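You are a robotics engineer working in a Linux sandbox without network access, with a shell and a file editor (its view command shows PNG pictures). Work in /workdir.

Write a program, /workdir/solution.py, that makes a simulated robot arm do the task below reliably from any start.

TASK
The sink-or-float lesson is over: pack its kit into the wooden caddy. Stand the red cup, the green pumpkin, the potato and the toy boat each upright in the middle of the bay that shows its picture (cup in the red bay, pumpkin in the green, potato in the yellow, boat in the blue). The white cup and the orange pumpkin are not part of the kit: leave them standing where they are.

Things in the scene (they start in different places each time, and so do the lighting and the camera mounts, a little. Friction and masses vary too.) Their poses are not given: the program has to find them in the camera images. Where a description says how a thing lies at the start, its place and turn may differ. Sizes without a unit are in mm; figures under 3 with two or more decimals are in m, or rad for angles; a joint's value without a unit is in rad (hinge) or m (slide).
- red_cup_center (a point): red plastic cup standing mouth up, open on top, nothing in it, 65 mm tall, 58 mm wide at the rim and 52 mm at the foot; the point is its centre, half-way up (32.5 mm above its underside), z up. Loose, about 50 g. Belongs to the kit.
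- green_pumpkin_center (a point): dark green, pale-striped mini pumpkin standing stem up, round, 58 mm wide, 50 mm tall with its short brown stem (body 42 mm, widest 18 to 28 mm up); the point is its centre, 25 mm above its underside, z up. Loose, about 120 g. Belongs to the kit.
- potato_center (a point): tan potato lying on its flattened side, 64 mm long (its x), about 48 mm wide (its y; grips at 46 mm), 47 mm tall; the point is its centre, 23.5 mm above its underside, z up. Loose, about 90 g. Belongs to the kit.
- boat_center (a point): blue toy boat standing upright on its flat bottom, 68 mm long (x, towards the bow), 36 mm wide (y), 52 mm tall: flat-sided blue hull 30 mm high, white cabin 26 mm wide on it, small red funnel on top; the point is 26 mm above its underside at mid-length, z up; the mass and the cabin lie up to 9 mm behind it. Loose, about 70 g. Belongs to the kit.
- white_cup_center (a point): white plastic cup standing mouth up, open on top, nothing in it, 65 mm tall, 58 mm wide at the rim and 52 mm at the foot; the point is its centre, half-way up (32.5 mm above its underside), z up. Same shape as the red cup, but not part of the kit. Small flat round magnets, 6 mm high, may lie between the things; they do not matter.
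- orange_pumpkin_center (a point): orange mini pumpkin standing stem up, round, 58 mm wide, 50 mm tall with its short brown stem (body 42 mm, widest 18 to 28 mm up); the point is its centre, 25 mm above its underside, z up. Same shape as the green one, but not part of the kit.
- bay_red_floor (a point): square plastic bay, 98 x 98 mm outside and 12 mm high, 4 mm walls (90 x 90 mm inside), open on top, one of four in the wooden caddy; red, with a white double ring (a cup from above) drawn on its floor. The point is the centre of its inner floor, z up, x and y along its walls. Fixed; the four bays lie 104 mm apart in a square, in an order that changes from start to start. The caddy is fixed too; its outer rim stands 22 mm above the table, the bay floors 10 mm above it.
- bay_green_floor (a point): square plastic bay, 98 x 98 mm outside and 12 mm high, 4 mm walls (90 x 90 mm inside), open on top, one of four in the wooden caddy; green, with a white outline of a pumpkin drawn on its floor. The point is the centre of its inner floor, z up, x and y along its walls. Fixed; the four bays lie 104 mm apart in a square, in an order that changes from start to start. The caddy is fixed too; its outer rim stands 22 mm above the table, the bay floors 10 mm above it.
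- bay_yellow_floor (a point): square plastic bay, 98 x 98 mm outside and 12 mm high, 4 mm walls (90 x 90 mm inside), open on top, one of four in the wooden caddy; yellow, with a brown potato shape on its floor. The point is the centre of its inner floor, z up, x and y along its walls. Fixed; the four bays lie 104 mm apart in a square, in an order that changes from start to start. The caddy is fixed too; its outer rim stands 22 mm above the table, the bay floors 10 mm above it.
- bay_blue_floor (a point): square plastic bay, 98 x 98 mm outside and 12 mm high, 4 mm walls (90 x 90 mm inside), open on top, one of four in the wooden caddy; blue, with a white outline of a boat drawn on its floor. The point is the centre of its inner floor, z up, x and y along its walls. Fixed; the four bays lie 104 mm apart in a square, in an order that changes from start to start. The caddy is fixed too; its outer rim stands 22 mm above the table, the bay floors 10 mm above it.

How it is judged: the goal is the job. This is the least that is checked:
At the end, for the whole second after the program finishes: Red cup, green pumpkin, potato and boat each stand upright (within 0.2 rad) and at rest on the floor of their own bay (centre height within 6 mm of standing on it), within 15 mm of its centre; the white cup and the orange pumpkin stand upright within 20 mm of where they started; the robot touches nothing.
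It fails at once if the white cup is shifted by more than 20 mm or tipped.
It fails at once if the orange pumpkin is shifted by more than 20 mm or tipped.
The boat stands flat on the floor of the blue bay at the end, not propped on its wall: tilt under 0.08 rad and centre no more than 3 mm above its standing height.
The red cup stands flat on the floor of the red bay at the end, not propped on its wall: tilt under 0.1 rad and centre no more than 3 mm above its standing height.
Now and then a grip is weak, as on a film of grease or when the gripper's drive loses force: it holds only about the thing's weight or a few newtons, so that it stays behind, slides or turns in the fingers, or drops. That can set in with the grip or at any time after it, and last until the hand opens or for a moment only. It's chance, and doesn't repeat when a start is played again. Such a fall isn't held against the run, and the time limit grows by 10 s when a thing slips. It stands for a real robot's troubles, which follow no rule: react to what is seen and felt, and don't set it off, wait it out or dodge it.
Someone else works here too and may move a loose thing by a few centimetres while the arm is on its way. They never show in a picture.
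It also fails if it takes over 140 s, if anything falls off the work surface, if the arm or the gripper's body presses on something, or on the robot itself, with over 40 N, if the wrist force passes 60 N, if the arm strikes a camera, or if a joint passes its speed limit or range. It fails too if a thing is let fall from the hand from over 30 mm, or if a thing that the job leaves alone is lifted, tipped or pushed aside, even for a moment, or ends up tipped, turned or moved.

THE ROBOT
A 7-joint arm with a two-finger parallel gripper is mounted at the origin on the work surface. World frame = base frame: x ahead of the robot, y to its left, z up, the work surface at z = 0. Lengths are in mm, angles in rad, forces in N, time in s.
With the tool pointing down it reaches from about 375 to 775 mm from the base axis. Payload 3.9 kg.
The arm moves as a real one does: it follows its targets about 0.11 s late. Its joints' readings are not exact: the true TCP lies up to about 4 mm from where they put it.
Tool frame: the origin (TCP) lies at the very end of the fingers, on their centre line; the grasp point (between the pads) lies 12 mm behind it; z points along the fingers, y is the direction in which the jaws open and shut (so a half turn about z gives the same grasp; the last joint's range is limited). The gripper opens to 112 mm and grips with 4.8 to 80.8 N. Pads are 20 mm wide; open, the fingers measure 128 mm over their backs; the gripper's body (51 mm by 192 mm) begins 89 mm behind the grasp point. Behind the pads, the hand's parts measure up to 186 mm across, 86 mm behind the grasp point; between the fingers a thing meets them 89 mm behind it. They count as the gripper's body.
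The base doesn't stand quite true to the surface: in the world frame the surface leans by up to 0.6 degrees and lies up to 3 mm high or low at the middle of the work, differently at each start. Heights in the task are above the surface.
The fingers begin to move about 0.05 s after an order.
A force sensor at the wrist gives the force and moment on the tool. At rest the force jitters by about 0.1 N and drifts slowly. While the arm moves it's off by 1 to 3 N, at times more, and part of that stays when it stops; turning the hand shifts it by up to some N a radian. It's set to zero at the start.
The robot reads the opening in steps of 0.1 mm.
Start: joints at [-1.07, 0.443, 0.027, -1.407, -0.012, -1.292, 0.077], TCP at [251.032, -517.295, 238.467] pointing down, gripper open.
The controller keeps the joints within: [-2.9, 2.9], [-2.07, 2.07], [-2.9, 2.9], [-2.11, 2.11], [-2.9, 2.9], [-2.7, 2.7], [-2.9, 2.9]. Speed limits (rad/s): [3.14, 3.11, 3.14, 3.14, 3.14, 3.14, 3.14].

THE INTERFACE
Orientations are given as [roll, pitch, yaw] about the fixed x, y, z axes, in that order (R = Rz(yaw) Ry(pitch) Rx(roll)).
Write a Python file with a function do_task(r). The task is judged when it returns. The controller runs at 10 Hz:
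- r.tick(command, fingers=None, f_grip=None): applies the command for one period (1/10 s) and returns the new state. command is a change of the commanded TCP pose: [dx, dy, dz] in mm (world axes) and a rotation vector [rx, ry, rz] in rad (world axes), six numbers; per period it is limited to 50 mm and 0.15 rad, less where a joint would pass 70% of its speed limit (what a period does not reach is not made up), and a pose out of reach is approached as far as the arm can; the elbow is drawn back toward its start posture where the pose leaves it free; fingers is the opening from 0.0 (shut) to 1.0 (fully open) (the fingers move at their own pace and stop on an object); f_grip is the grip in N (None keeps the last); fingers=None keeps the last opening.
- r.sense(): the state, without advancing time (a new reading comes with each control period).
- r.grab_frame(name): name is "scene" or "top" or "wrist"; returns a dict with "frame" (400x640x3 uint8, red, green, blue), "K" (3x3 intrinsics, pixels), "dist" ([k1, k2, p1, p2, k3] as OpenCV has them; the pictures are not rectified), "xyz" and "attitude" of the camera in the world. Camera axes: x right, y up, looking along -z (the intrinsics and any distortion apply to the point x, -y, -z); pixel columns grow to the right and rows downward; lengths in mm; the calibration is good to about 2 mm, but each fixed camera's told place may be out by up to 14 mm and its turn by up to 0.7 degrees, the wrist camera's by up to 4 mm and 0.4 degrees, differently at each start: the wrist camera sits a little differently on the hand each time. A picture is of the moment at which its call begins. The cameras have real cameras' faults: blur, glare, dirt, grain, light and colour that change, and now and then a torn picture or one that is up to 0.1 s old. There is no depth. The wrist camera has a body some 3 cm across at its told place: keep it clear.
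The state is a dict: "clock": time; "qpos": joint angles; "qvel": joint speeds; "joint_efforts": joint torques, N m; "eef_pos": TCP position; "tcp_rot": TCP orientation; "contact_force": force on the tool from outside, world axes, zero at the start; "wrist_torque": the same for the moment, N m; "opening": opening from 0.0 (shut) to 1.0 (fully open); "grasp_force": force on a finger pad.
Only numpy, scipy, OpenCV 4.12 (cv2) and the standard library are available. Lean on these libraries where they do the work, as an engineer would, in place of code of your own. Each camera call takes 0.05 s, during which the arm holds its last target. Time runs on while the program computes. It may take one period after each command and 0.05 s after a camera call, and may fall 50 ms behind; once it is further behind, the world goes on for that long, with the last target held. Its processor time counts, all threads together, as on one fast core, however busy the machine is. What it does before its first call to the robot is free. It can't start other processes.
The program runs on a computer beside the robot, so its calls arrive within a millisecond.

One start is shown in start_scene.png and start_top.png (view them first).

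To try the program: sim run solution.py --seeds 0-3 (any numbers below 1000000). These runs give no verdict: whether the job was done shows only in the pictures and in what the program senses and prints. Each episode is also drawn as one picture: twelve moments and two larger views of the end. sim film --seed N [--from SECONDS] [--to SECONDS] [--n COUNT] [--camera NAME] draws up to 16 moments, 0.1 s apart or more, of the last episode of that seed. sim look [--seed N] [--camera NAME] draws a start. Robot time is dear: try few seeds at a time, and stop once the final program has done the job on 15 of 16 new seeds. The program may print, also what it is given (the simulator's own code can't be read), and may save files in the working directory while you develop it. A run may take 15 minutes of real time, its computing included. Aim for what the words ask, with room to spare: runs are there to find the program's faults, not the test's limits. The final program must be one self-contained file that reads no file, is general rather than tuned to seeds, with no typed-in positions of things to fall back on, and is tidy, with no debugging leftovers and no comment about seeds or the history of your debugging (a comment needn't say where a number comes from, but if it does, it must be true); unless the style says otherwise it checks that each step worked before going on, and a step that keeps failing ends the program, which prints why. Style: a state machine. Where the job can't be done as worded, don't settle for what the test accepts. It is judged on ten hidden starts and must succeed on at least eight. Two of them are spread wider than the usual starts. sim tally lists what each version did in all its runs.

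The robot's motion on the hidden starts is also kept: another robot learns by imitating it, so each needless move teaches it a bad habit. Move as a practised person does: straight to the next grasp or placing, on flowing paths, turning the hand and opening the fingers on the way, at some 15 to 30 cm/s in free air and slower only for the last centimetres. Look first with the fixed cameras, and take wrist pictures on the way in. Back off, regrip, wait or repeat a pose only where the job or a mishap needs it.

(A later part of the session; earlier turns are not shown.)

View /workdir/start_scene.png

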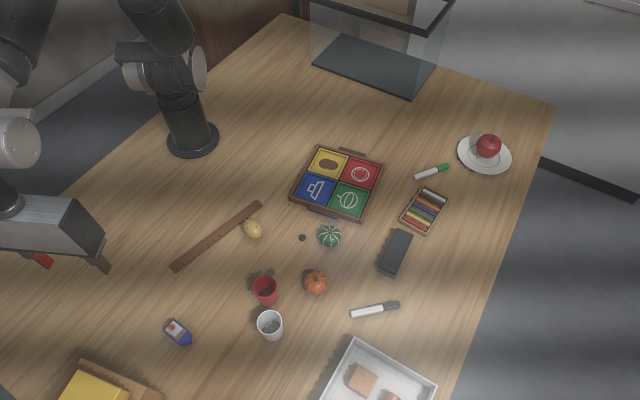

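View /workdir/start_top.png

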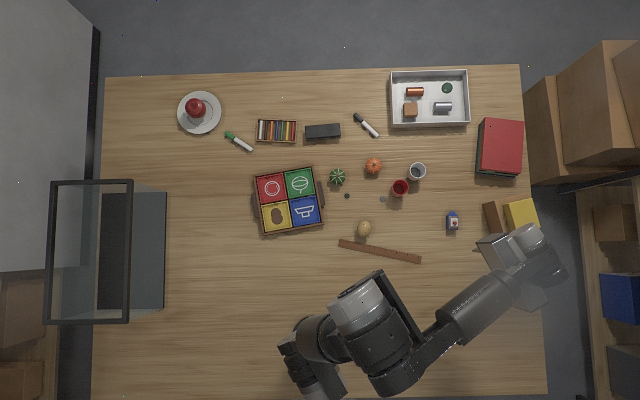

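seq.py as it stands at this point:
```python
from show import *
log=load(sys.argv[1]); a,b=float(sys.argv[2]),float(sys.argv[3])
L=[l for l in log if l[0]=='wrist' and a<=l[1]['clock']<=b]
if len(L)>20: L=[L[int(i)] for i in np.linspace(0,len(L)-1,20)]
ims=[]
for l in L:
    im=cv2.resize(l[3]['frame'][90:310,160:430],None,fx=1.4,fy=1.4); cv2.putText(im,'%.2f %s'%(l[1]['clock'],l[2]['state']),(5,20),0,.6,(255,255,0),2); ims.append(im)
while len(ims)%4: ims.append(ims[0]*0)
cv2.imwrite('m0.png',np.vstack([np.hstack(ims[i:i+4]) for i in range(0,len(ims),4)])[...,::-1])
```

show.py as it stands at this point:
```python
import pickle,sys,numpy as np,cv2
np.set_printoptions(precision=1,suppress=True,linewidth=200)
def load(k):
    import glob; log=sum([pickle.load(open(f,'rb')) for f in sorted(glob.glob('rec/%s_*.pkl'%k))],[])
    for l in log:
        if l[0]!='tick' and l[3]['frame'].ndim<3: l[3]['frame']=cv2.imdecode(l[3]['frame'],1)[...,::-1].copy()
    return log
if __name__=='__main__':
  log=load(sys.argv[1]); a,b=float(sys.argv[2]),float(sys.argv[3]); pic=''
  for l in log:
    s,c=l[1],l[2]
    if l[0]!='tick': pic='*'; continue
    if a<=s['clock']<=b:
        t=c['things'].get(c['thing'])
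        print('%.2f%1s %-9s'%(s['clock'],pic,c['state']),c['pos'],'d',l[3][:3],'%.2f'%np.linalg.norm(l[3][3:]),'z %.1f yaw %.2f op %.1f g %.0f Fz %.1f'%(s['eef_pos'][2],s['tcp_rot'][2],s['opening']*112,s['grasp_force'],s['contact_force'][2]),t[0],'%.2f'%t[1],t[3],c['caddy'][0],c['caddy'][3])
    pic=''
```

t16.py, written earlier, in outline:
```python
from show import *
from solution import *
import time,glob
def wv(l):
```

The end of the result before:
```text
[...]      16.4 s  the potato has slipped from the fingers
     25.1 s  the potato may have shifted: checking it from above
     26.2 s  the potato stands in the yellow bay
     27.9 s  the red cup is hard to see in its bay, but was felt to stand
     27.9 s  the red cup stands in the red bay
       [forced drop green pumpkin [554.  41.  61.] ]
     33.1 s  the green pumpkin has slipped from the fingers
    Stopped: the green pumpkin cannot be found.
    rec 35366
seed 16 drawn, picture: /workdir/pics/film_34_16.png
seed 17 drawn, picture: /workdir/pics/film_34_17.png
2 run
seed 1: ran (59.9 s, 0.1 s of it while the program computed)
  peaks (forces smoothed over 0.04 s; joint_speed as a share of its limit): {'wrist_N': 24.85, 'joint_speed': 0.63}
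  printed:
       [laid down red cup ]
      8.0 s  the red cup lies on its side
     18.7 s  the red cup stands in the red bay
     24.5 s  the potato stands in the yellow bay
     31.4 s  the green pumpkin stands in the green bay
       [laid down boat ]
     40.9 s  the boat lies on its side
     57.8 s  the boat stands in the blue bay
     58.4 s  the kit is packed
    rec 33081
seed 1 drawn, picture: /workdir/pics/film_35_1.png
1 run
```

```bash
cd /workdir; python3 seq.py 33054 3.5 10.5; cp m0.png a.png; python3 seq.py 35366 32.3 40; cp m0.png b.png;  python3 seq.py 33081 39 55; python3 show.py 33054 4 6.2 | cut -c1-130
```

View /workdir/a.png

View /workdir/b.png

View /workdir/m0.png

View /workdir/pics/film_34_17.png

```text
4.06* carry     [ 484.6 -120.8   77. ] d [ 6.1 29.4 -0. ] 0.00 z 79.5 yaw -1.12 op 57.3 g 14 Fz -2.0 [ 449.2 -291.1] 0.58 5 [596.4
4.16  carry     [490.7 -91.4  77. ] d [ 6.1 29.4 -0. ] 0.00 z 79.4 yaw -1.12 op 57.3 g 14 Fz -2.0 [ 449.2 -291.1] 0.58 5 [596.4 18
4.31* carry     [496.8 -62.   77. ] d [ 6.1 29.4 -0. ] 0.00 z 79.5 yaw -1.12 op 57.3 g 14 Fz -0.5 [ 449.2 -291.1] 0.58 5 [596.4 18
4.41  carry     [502.9 -32.7  77. ] d [ 6.1 29.4 -0. ] 0.00 z 79.5 yaw -1.13 op 57.3 g 14 Fz -1.3 [ 449.2 -291.1] 0.58 5 [596.4 18
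4.56* carry     [509.5  -3.4  73.4] d [ 6.6 29.3 -3.6] 0.00 z 80.9 yaw -1.13 op 57.3 g 14 Fz -0.1 [ 449.2 -291.1] 0.58 5 [593.  16
4.66  carry     [516.1  25.9  69.8] d [ 6.6 29.3 -3.6] 0.00 z 79.3 yaw -1.13 op 57.3 g 14 Fz -1.0 [ 449.2 -291.1] 0.58 5 [593.  16
4.81* carry     [522.5  55.2  65. ] d [ 6.4 29.3 -4.8] 0.00 z 74.6 yaw -1.13 op 57.3 g 14 Fz -0.3 [ 449.2 -291.1] 0.58 5 [592.5 16
4.91  carry     [527.9  79.9  59.9] d [ 5.5 24.8 -5.1] 0.00 z 71.1 yaw -1.13 op 59.4 g 0 Fz -0.2 [ 449.2 -291.1] 0.58 5 [592.5 164
5.06* carry     [531.8  98.5  56.5] d [ 3.9 18.6 -3.4] 0.00 z 64.7 yaw -1.12 op 61.2 g 0 Fz -1.3 [ 449.2 -291.1] 0.58 5 [592.  164
5.16  carry     [534.4 110.9  51.8] d [ 2.6 12.4 -4.7] 0.00 z 60.5 yaw -1.12 op 58.6 g 0 Fz 1.3 [ 449.2 -291.1] 0.58 5 [592.  164.
5.31* carry     [535.2 117.2  48.6] d [ 0.8  6.3 -3.2] 0.00 z 53.5 yaw -1.12 op 44.4 g 19 Fz 23.9 [ 449.2 -291.1] 0.58 5 [591.5 16
5.41  carry     [535.2 117.2  48.6] d [0. 0. 0.] 0.00 z 53.1 yaw -1.12 op 44.4 g 21 Fz 31.0 [ 449.2 -291.1] 0.58 5 [591.5 164.6] 4
5.51  release   [535.2 117.2  53.1] d [0.  0.  4.4] 0.00 z 52.9 yaw -1.11 op 47.1 g 0 Fz 0.1 [ 449.2 -291.1] 0.58 5 [591.5 164.6] 
5.61  release   [535.2 117.2  53.1] d [0. 0. 0.] 0.00 z 52.9 yaw -1.11 op 58.0 g 0 Fz -0.2 [ 449.2 -291.1] 0.58 5 [591.5 164.6] 4
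5.71  release   [535.2 117.2  53.1] d [0. 0. 0.] 0.00 z 53.1 yaw -1.12 op 66.5 g 0 Fz -0.1 [ 449.2 -291.1] 0.58 5 [591.5 164.6] 4
5.91* find      [535.2 117.2  66.1] d [ 0.  0. 13.] 0.00 z 54.1 yaw -1.12 op 68.0 g 0 Fz -1.1 [535.2 117.2] 0.58 5 [591.5 164.6] 4
6.01  find      [535.2 117.2  86.2] d [ 0.   0.  20.2] 0.00 z 62.9 yaw -1.12 op 68.0 g 0 Fz -2.0 [535.2 117.2] 0.58 5 [591.5 164.6
6.11  find      [535.2 117.2 100.4] d [ 0.   0.  14.2] 0.00 z 81.4 yaw -1.12 op 70.7 g 0 Fz 0.3 [535.2 117.2] 0.58 5 [591.5 164.6]
```

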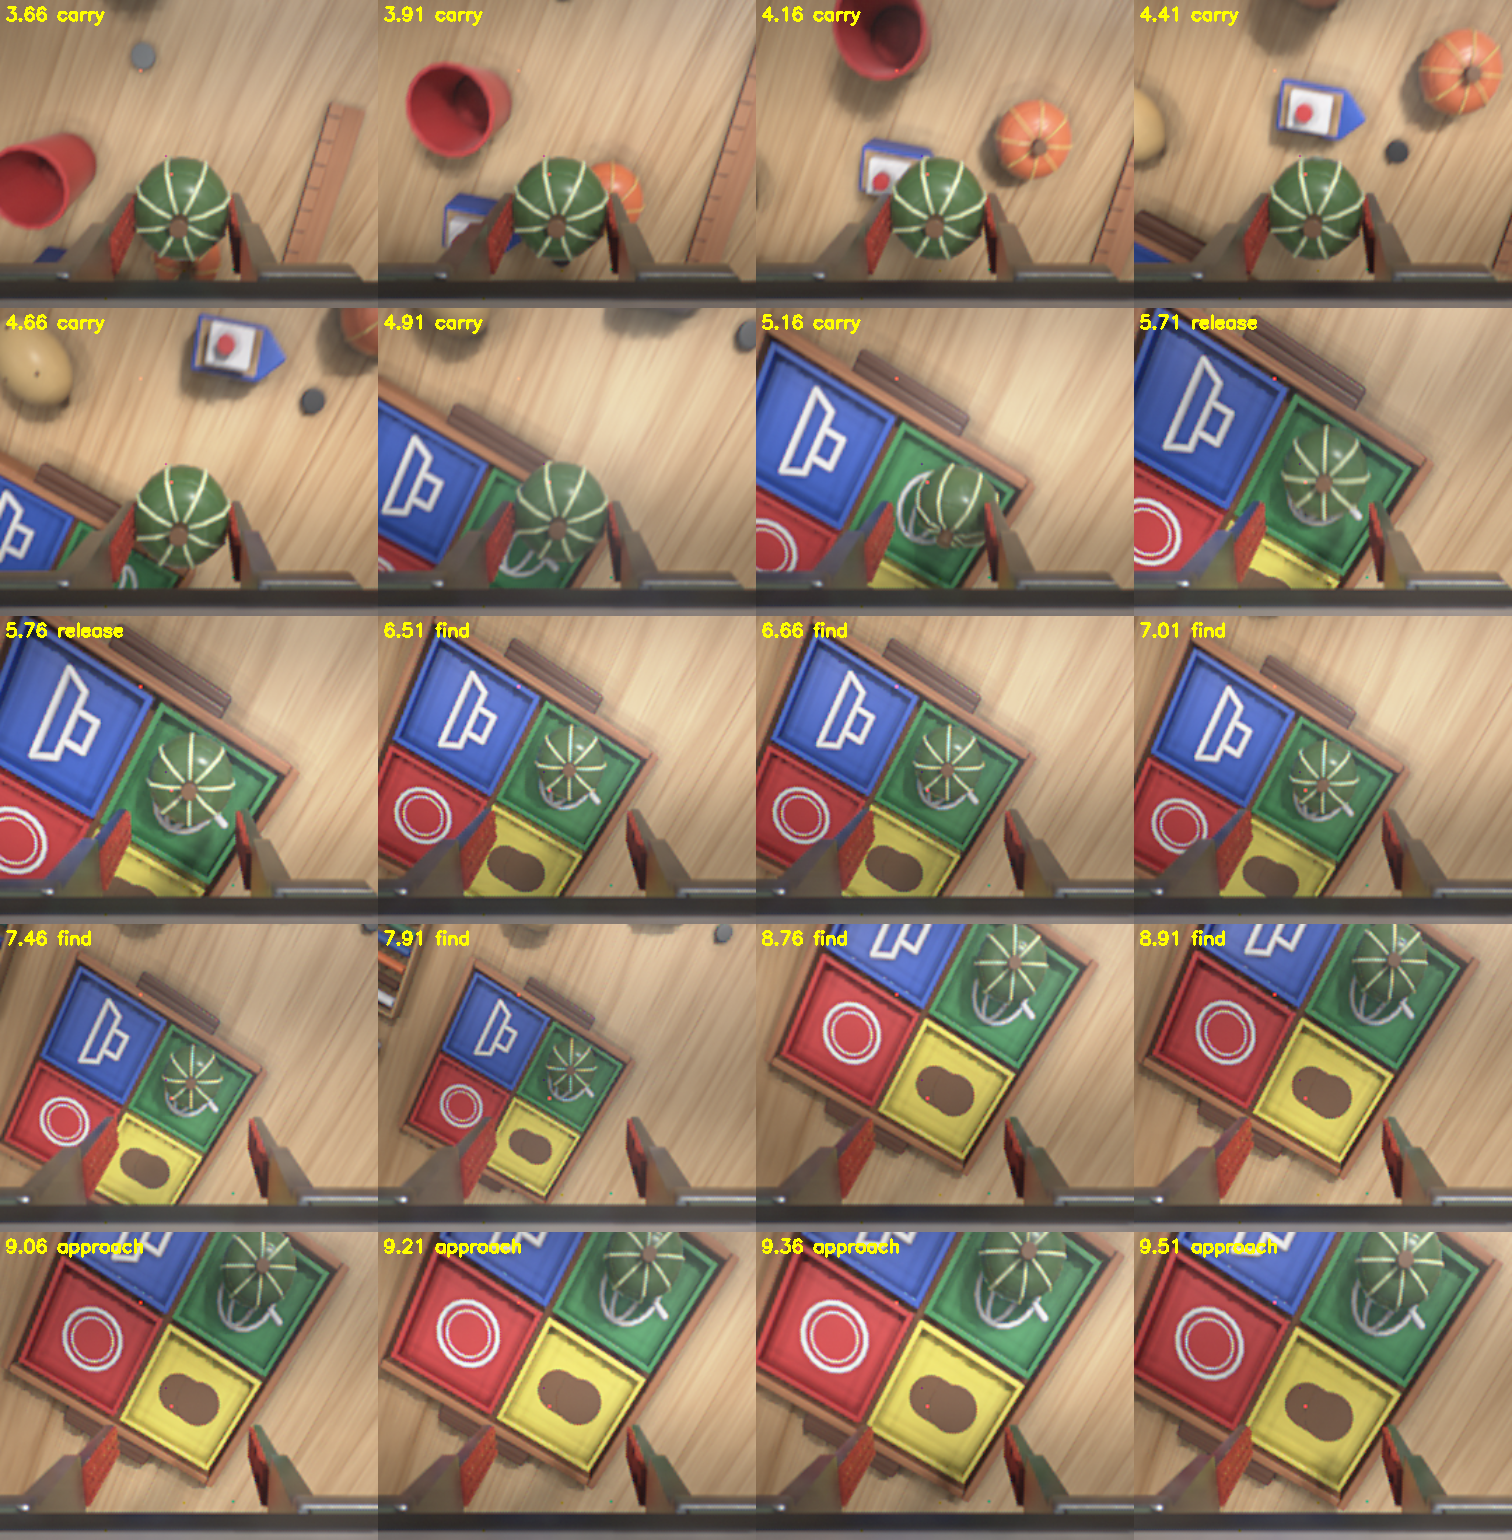

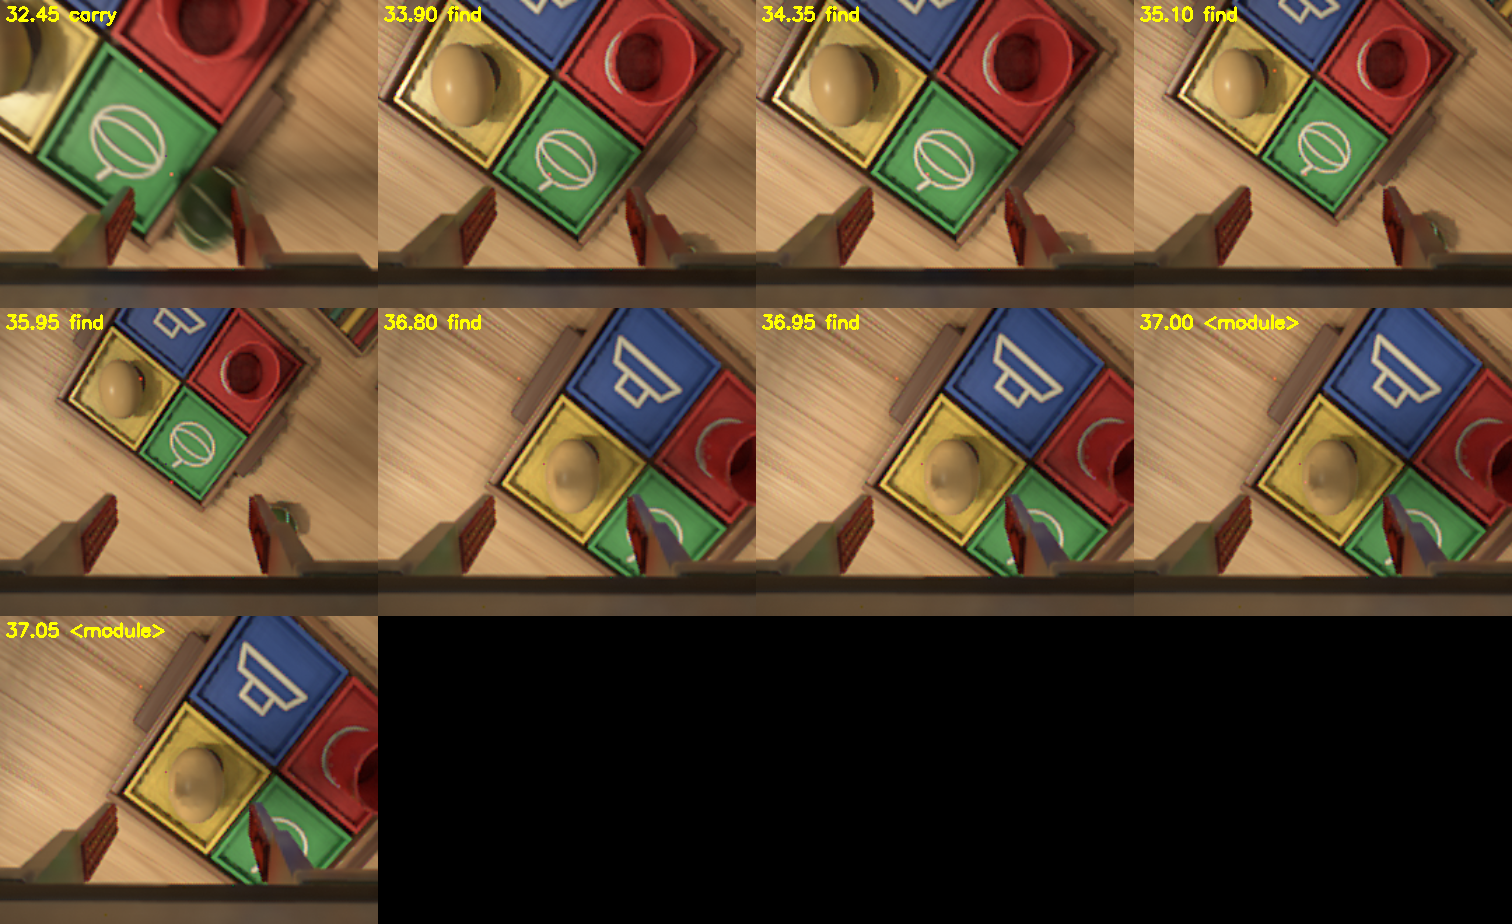

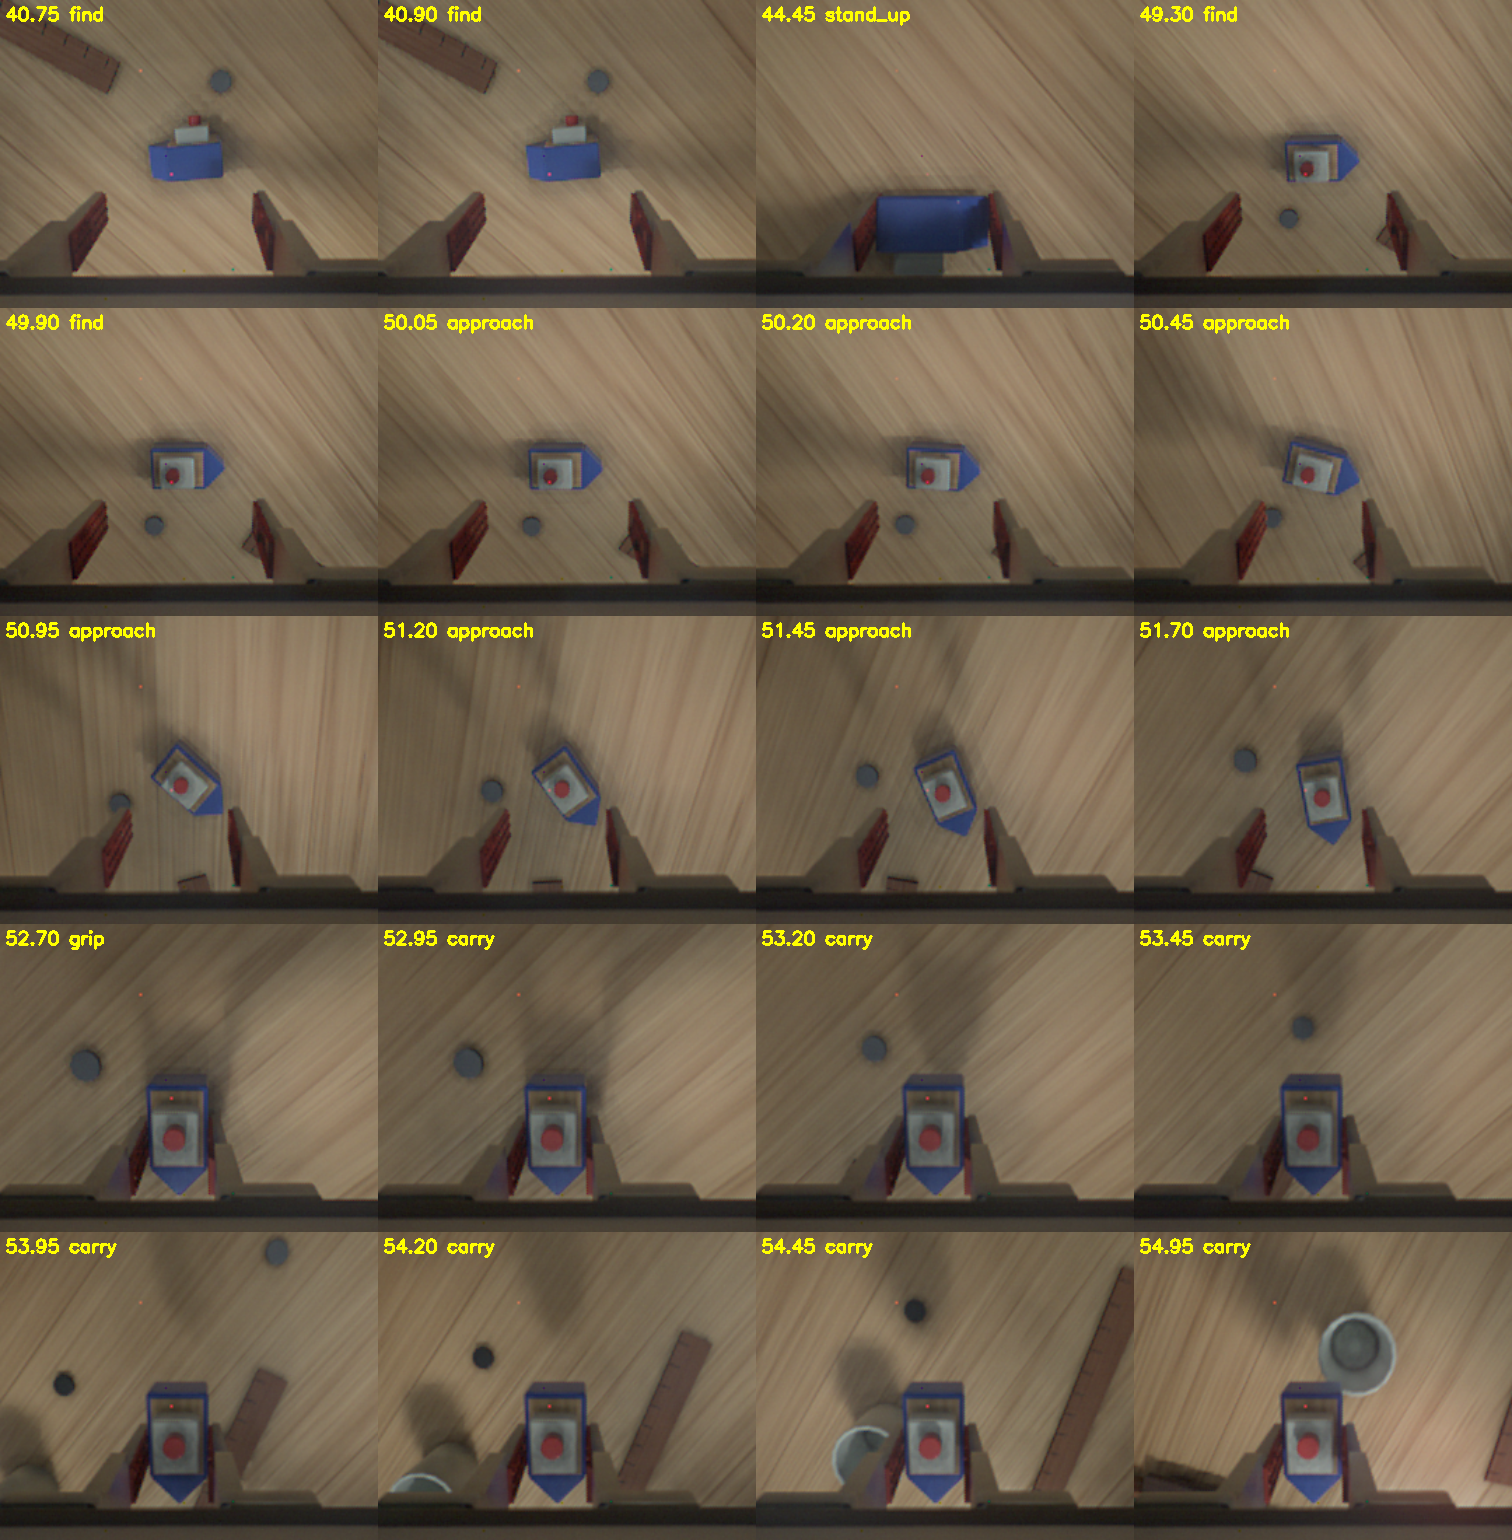

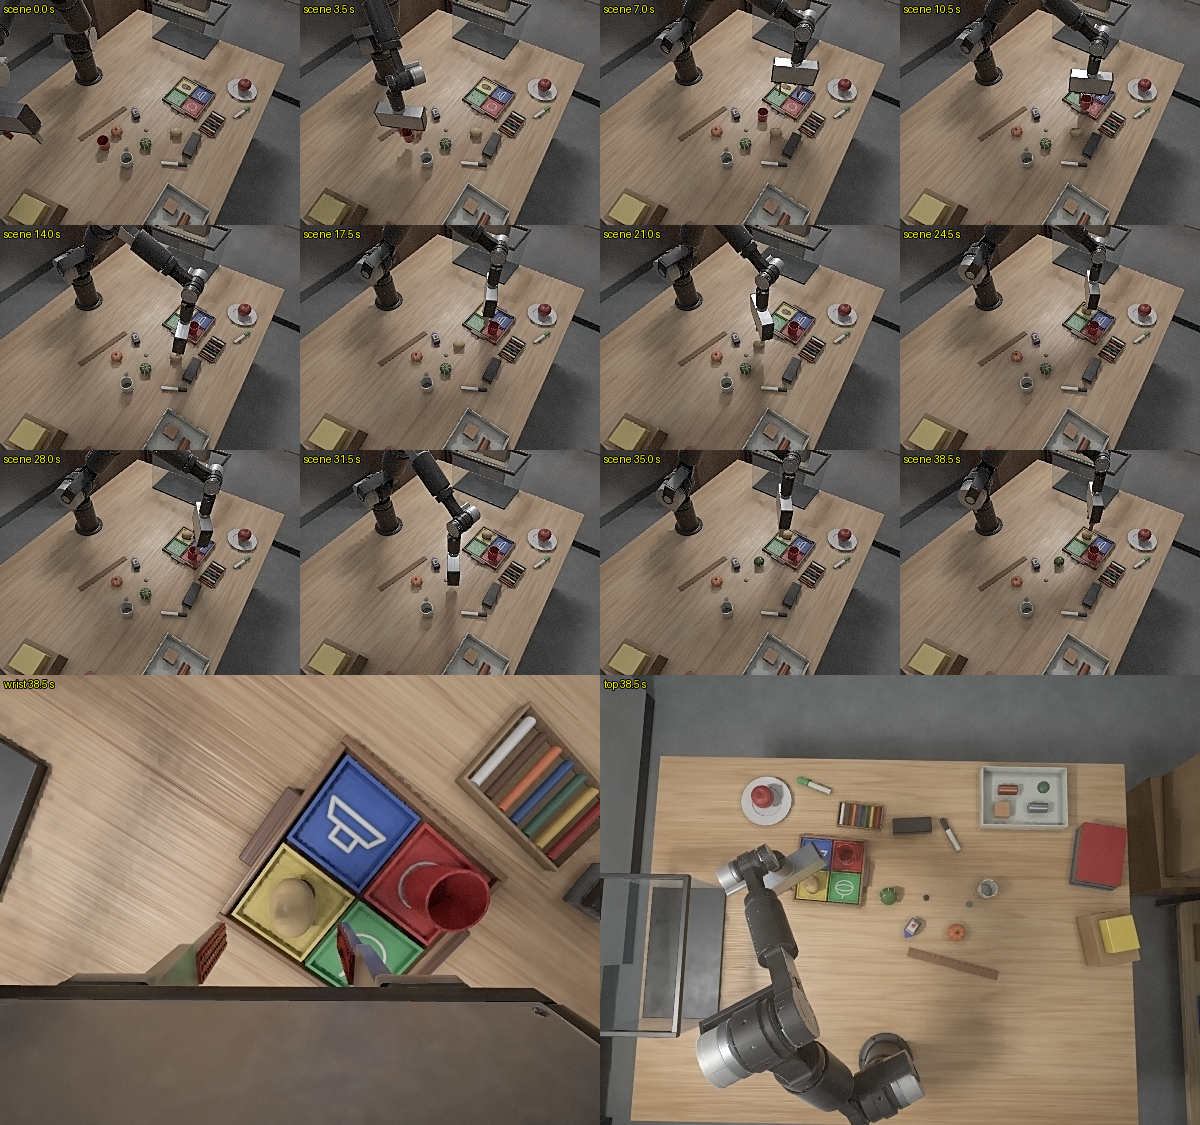

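```bash
cd /workdir; cat > t18.py <<'E'
from t16 import *
log=load('35366'); ims=[]
for l in log[-2:]:
    v=View(l[3]); ims.append(cv2.resize(cv2.getRectSubPix(v.image,(60,60),tuple(v.project(np.array([555,-15,20.])))),(360,360),interpolation=cv2.INTER_CUBIC))
for t in (14.0,22.6):
    l=[l for l in log if l[0]=='wrist' and l[1]['clock']>t][0]; ims.append(cv2.resize(l[3]['frame'][160:290,225:355],(360,360)))
cv2.imwrite('m.png',np.hstack(ims)[...,::-1])
log=load('33054')
for l in log:
    if l[0]=='wrist' and 6.4<l[1]['clock']<9:
        w=world(log,l); t=w.things[1]; v=wv(l); v.add_caddy_maps(w.caddy); t.xy=w.caddy.bay('green'); t.floor=10
        f,q=v.locate(t,[(0,0)],shifts_within(40,4),t.kind.in_bay); px=v.project(f.points((0,0,23))+shifts_within(3,1.5))
        print(l[1]['clock'],f.xy-t.xy,q,[round(float(sample(c,px).mean()),2) for c in cv2.split(v.colour)])
for k in KEYS:
    log=load(k); L=[l for l in log if l[0]=='wrist' and l[2]['state']=='approach' and l[2]['thing']=='green pumpkin' and l[1]['eef_pos'][2]>65]
    if not L or k=='33054': continue
    l=L[-1]; w=world(log,l); t=w.things[1]; v=wv(l); f,q=v.locate(t,[(0,0)],shifts_within(10,4),('green',PUMPKIN))
    px=v.project(f.points((0,0,23))+shifts_within(3,1.5)); print(k,[round(float(sample(c,px).mean()),2) for c in cv2.split(v.colour)],end=' ')
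E
python3 t18.py; python3 show.py 35366 22 23.2 | cut -c1-110 | grep grip
```

View /workdir/m.png

```text
6.5083 [  3.3 -15. ] 0.6700861948721786 [0.02, -0.02, -0.23]
6.6583 [ 1.7 -9.2] 0.5668456376236222 [-0.22, 0.06, -0.24]
7.0083 [  3.7 -11.2] 0.5856642324724793 [-0.12, -0.0, -0.38]
7.4583 [ 1.4 -8.8] 0.5716423512495048 [-0.2, 0.06, -0.17]
7.9083 [ 2.3 -8.7] 0.6812605092476707 [-0.32, -0.07, -0.35]
8.7583 [1.6 0.9] 0.4026314668110228 [-0.35, 0.02, -0.35]
8.9083 [3.4 1.4] 0.3398123361882342 [-0.35, 0.04, -0.53]
30746 [0.03, -0.07, -0.3] 32044 [0.07, -0.04, -0.41] 32953 [0.08, 0.01, -0.34] 33013 [0.05, -0.03, -0.38] 33081 [0.01, -0.09, -0.36] 33262 [0.11, 0.01, -0.38] 33514 [-0.06, -0.11, -0.17] 33569 [0.05, -0.05, -0.44] 34684 [0.1, -0.0, -0.36] 34826 [-0.06, -0.14, -0.42] 35366 [0.04, -0.06, -0.69] 36001 [0.01, -0.07, -0.36] 36574 [0.02, -0.08, -0.3] 36691 [-0.03, -0.06, -0.31] 37038 [0.07, -0.06, -0.26] 22.05  grip      [547.9 -38.7  13.6] d [0. 0. 0.] 0.00 z 13.9 yaw 0.57 op 58.5 g 0 Fz 0.3 [547.9 -38.7] 0.57 5
22.15  grip      [547.9 -38.7  13.6] d [0. 0. 0.] 0.00 z 13.8 yaw 0.57 op 46.2 g 2 Fz -0.0 [547.9 -38.7] 0.57 
22.25  grip      [547.9 -38.7  13.6] d [0. 0. 0.] 0.00 z 13.9 yaw 0.57 op 46.1 g 14 Fz 0.3 [547.9 -38.7] 0.57
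```

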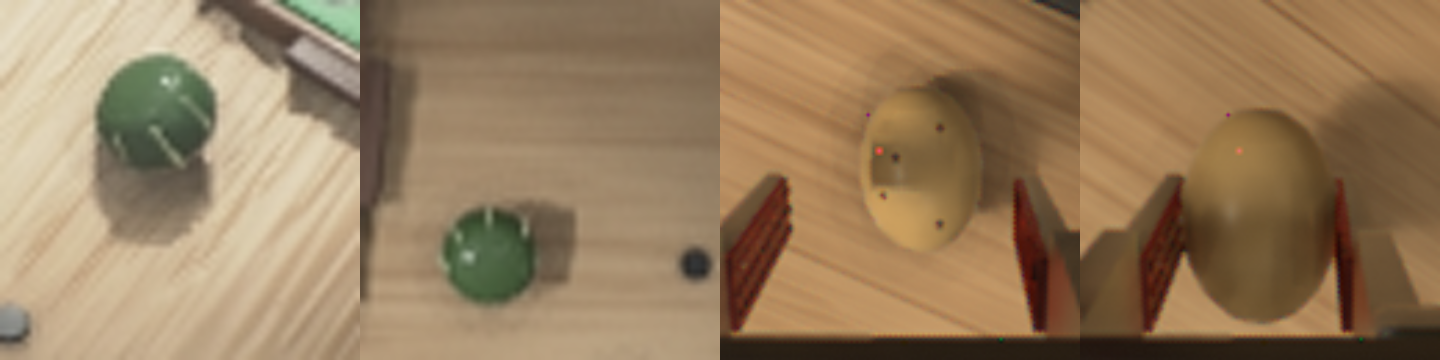

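```bash
cd /workdir; cat > t19.py <<'E'
from t16 import *
def detail(v,c):
    g=cv2.GaussianBlur(cv2.log(cv2.cvtColor(v.image,cv2.COLOR_RGB2GRAY).astype(np.float32)+8),(0,0),1.0)
    p=cv2.getRectSubPix(cv2.morphologyEx(g,cv2.MORPH_BLACKHAT,np.ones((7,7))),(40,48),tuple(v.project(v.tcp+v.tool@(c+[2,0,-10]))))
    return np.percentile(p,99.5)-np.percentile(p,50), np.percentile(p,99.5)
for k in KEYS:
    log=load(k); prev=None
    for l in log:
        if l[0]=='wrist' and l[2].get('thing') in('potato','green pumpkin') and l[2]['state']=='carry':
            if prev!=l[2]['thing']: print('\n',k,l[2]['thing'],end=' '); prev=l[2]['thing']
            print('%.2f'%detail(wv(l),l[2]['held'])[0],end=' ')
        elif l[2]['state']!='carry': prev=None
E
python3 t19.py
```

```text

 30746 green pumpkin 0.48 0.58 0.62 0.61 0.57 0.54 0.54 0.58 
 30746 potato 0.33 0.28 0.28 0.29 0.29 0.29 0.28 
 32044 green pumpkin 0.56 0.59 0.55 0.55 0.53 0.54 0.52 0.52 0.56 
 32044 potato 0.28 0.27 0.27 0.27 0.28 0.29 0.37 0.33 
 32953 green pumpkin 0.43 0.41 0.42 0.41 0.42 0.42 
 32953 potato 0.27 0.28 0.27 0.28 0.28 0.28 0.30 0.29 0.31 0.30 0.29 0.28 
 33013 green pumpkin 0.51 0.49 0.49 0.48 0.47 0.48 0.48 0.47 0.45 0.44 0.46 
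 33013 potato 0.34 0.31 0.29 0.29 0.29 0.29 0.32 
 33054 green pumpkin 0.43 0.42 0.41 0.44 0.42 0.42 0.41 0.32 0.38 
 33081 potato 0.31 0.28 0.25 0.27 0.28 0.28 0.29 0.32 0.34 
 33081 green pumpkin 0.44 0.43 0.42 0.44 0.40 0.37 0.38 0.39 0.44 0.49 
 33262 green pumpkin 0.45 0.46 0.46 0.44 0.45 0.44 0.46 0.47 0.47 
 33262 potato 0.20 0.20 0.20 0.21 0.25 0.23 0.22 0.20 0.23 
 33514 green pumpkin 0.28 0.24 0.26 0.25 0.27 0.27 0.29 0.30 0.30 
 33514 potato 0.11 0.10 0.10 0.11 0.13 0.14 0.16 0.18 
 33569 green pumpkin 0.49 0.46 0.42 0.42 0.44 0.45 0.46 
 33569 potato 0.25 0.23 0.20 0.19 0.20 0.24 0.23 0.27 0.26 
 34684 green pumpkin 0.49 0.49 0.46 0.43 0.48 0.47 0.47 0.46 
 34684 green pumpkin 0.42 0.47 0.44 0.42 0.41 0.41 0.41 0.43 
 34684 potato 0.34 0.34 0.33 0.32 0.32 0.30 0.29 0.25 0.28 0.28 
 34826 green pumpkin 0.21 0.21 0.18 0.15 0.15 0.23 0.19 0.15 0.17 0.15 0.15 
 34826 potato 0.21 0.18 0.17 0.17 0.22 0.21 0.16 0.21 0.19 0.12 0.16 0.15 
 35366 potato 0.29 0.26 0.27 0.24 
 35366 potato 0.03 0.04 0.05 0.04 0.04 0.03 0.04 0.04 
 35366 green pumpkin 0.43 0.44 0.44 0.40 0.43 0.42 0.40 
 36001 potato 0.21 0.20 0.22 0.22 0.21 0.23 0.26 0.24 0.24 0.23 0.25 0.25 
 36001 green pumpkin 0.38 0.36 0.35 0.36 0.36 0.36 0.36 0.37 0.38 0.39 0.40 
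 36574 potato 0.27 0.26 0.26 0.26 0.26 0.26 0.25 0.25 0.26 0.26 0.26 0.32 0.29 
 36574 green pumpkin 0.47 0.47 0.46 0.48 0.50 0.55 0.59 0.59 0.62 0.60 
 36691 green pumpkin 0.25 0.26 0.27 0.29 0.41 0.37 0.35 
 36691 potato 0.21 0.17 0.17 0.19 0.17 0.16 0.15 0.17 0.17 0.19 0.21 0.21 0.23 
 37038 potato 0.28 0.27 0.27 0.27 0.28 0.26 0.25 0.23 0.23 0.23 0.24 0.25 0.24 0.27 0.28 
 37038 green pumpkin 0.51 0.49 0.49 0.50 0.49 0.51 0.51
```

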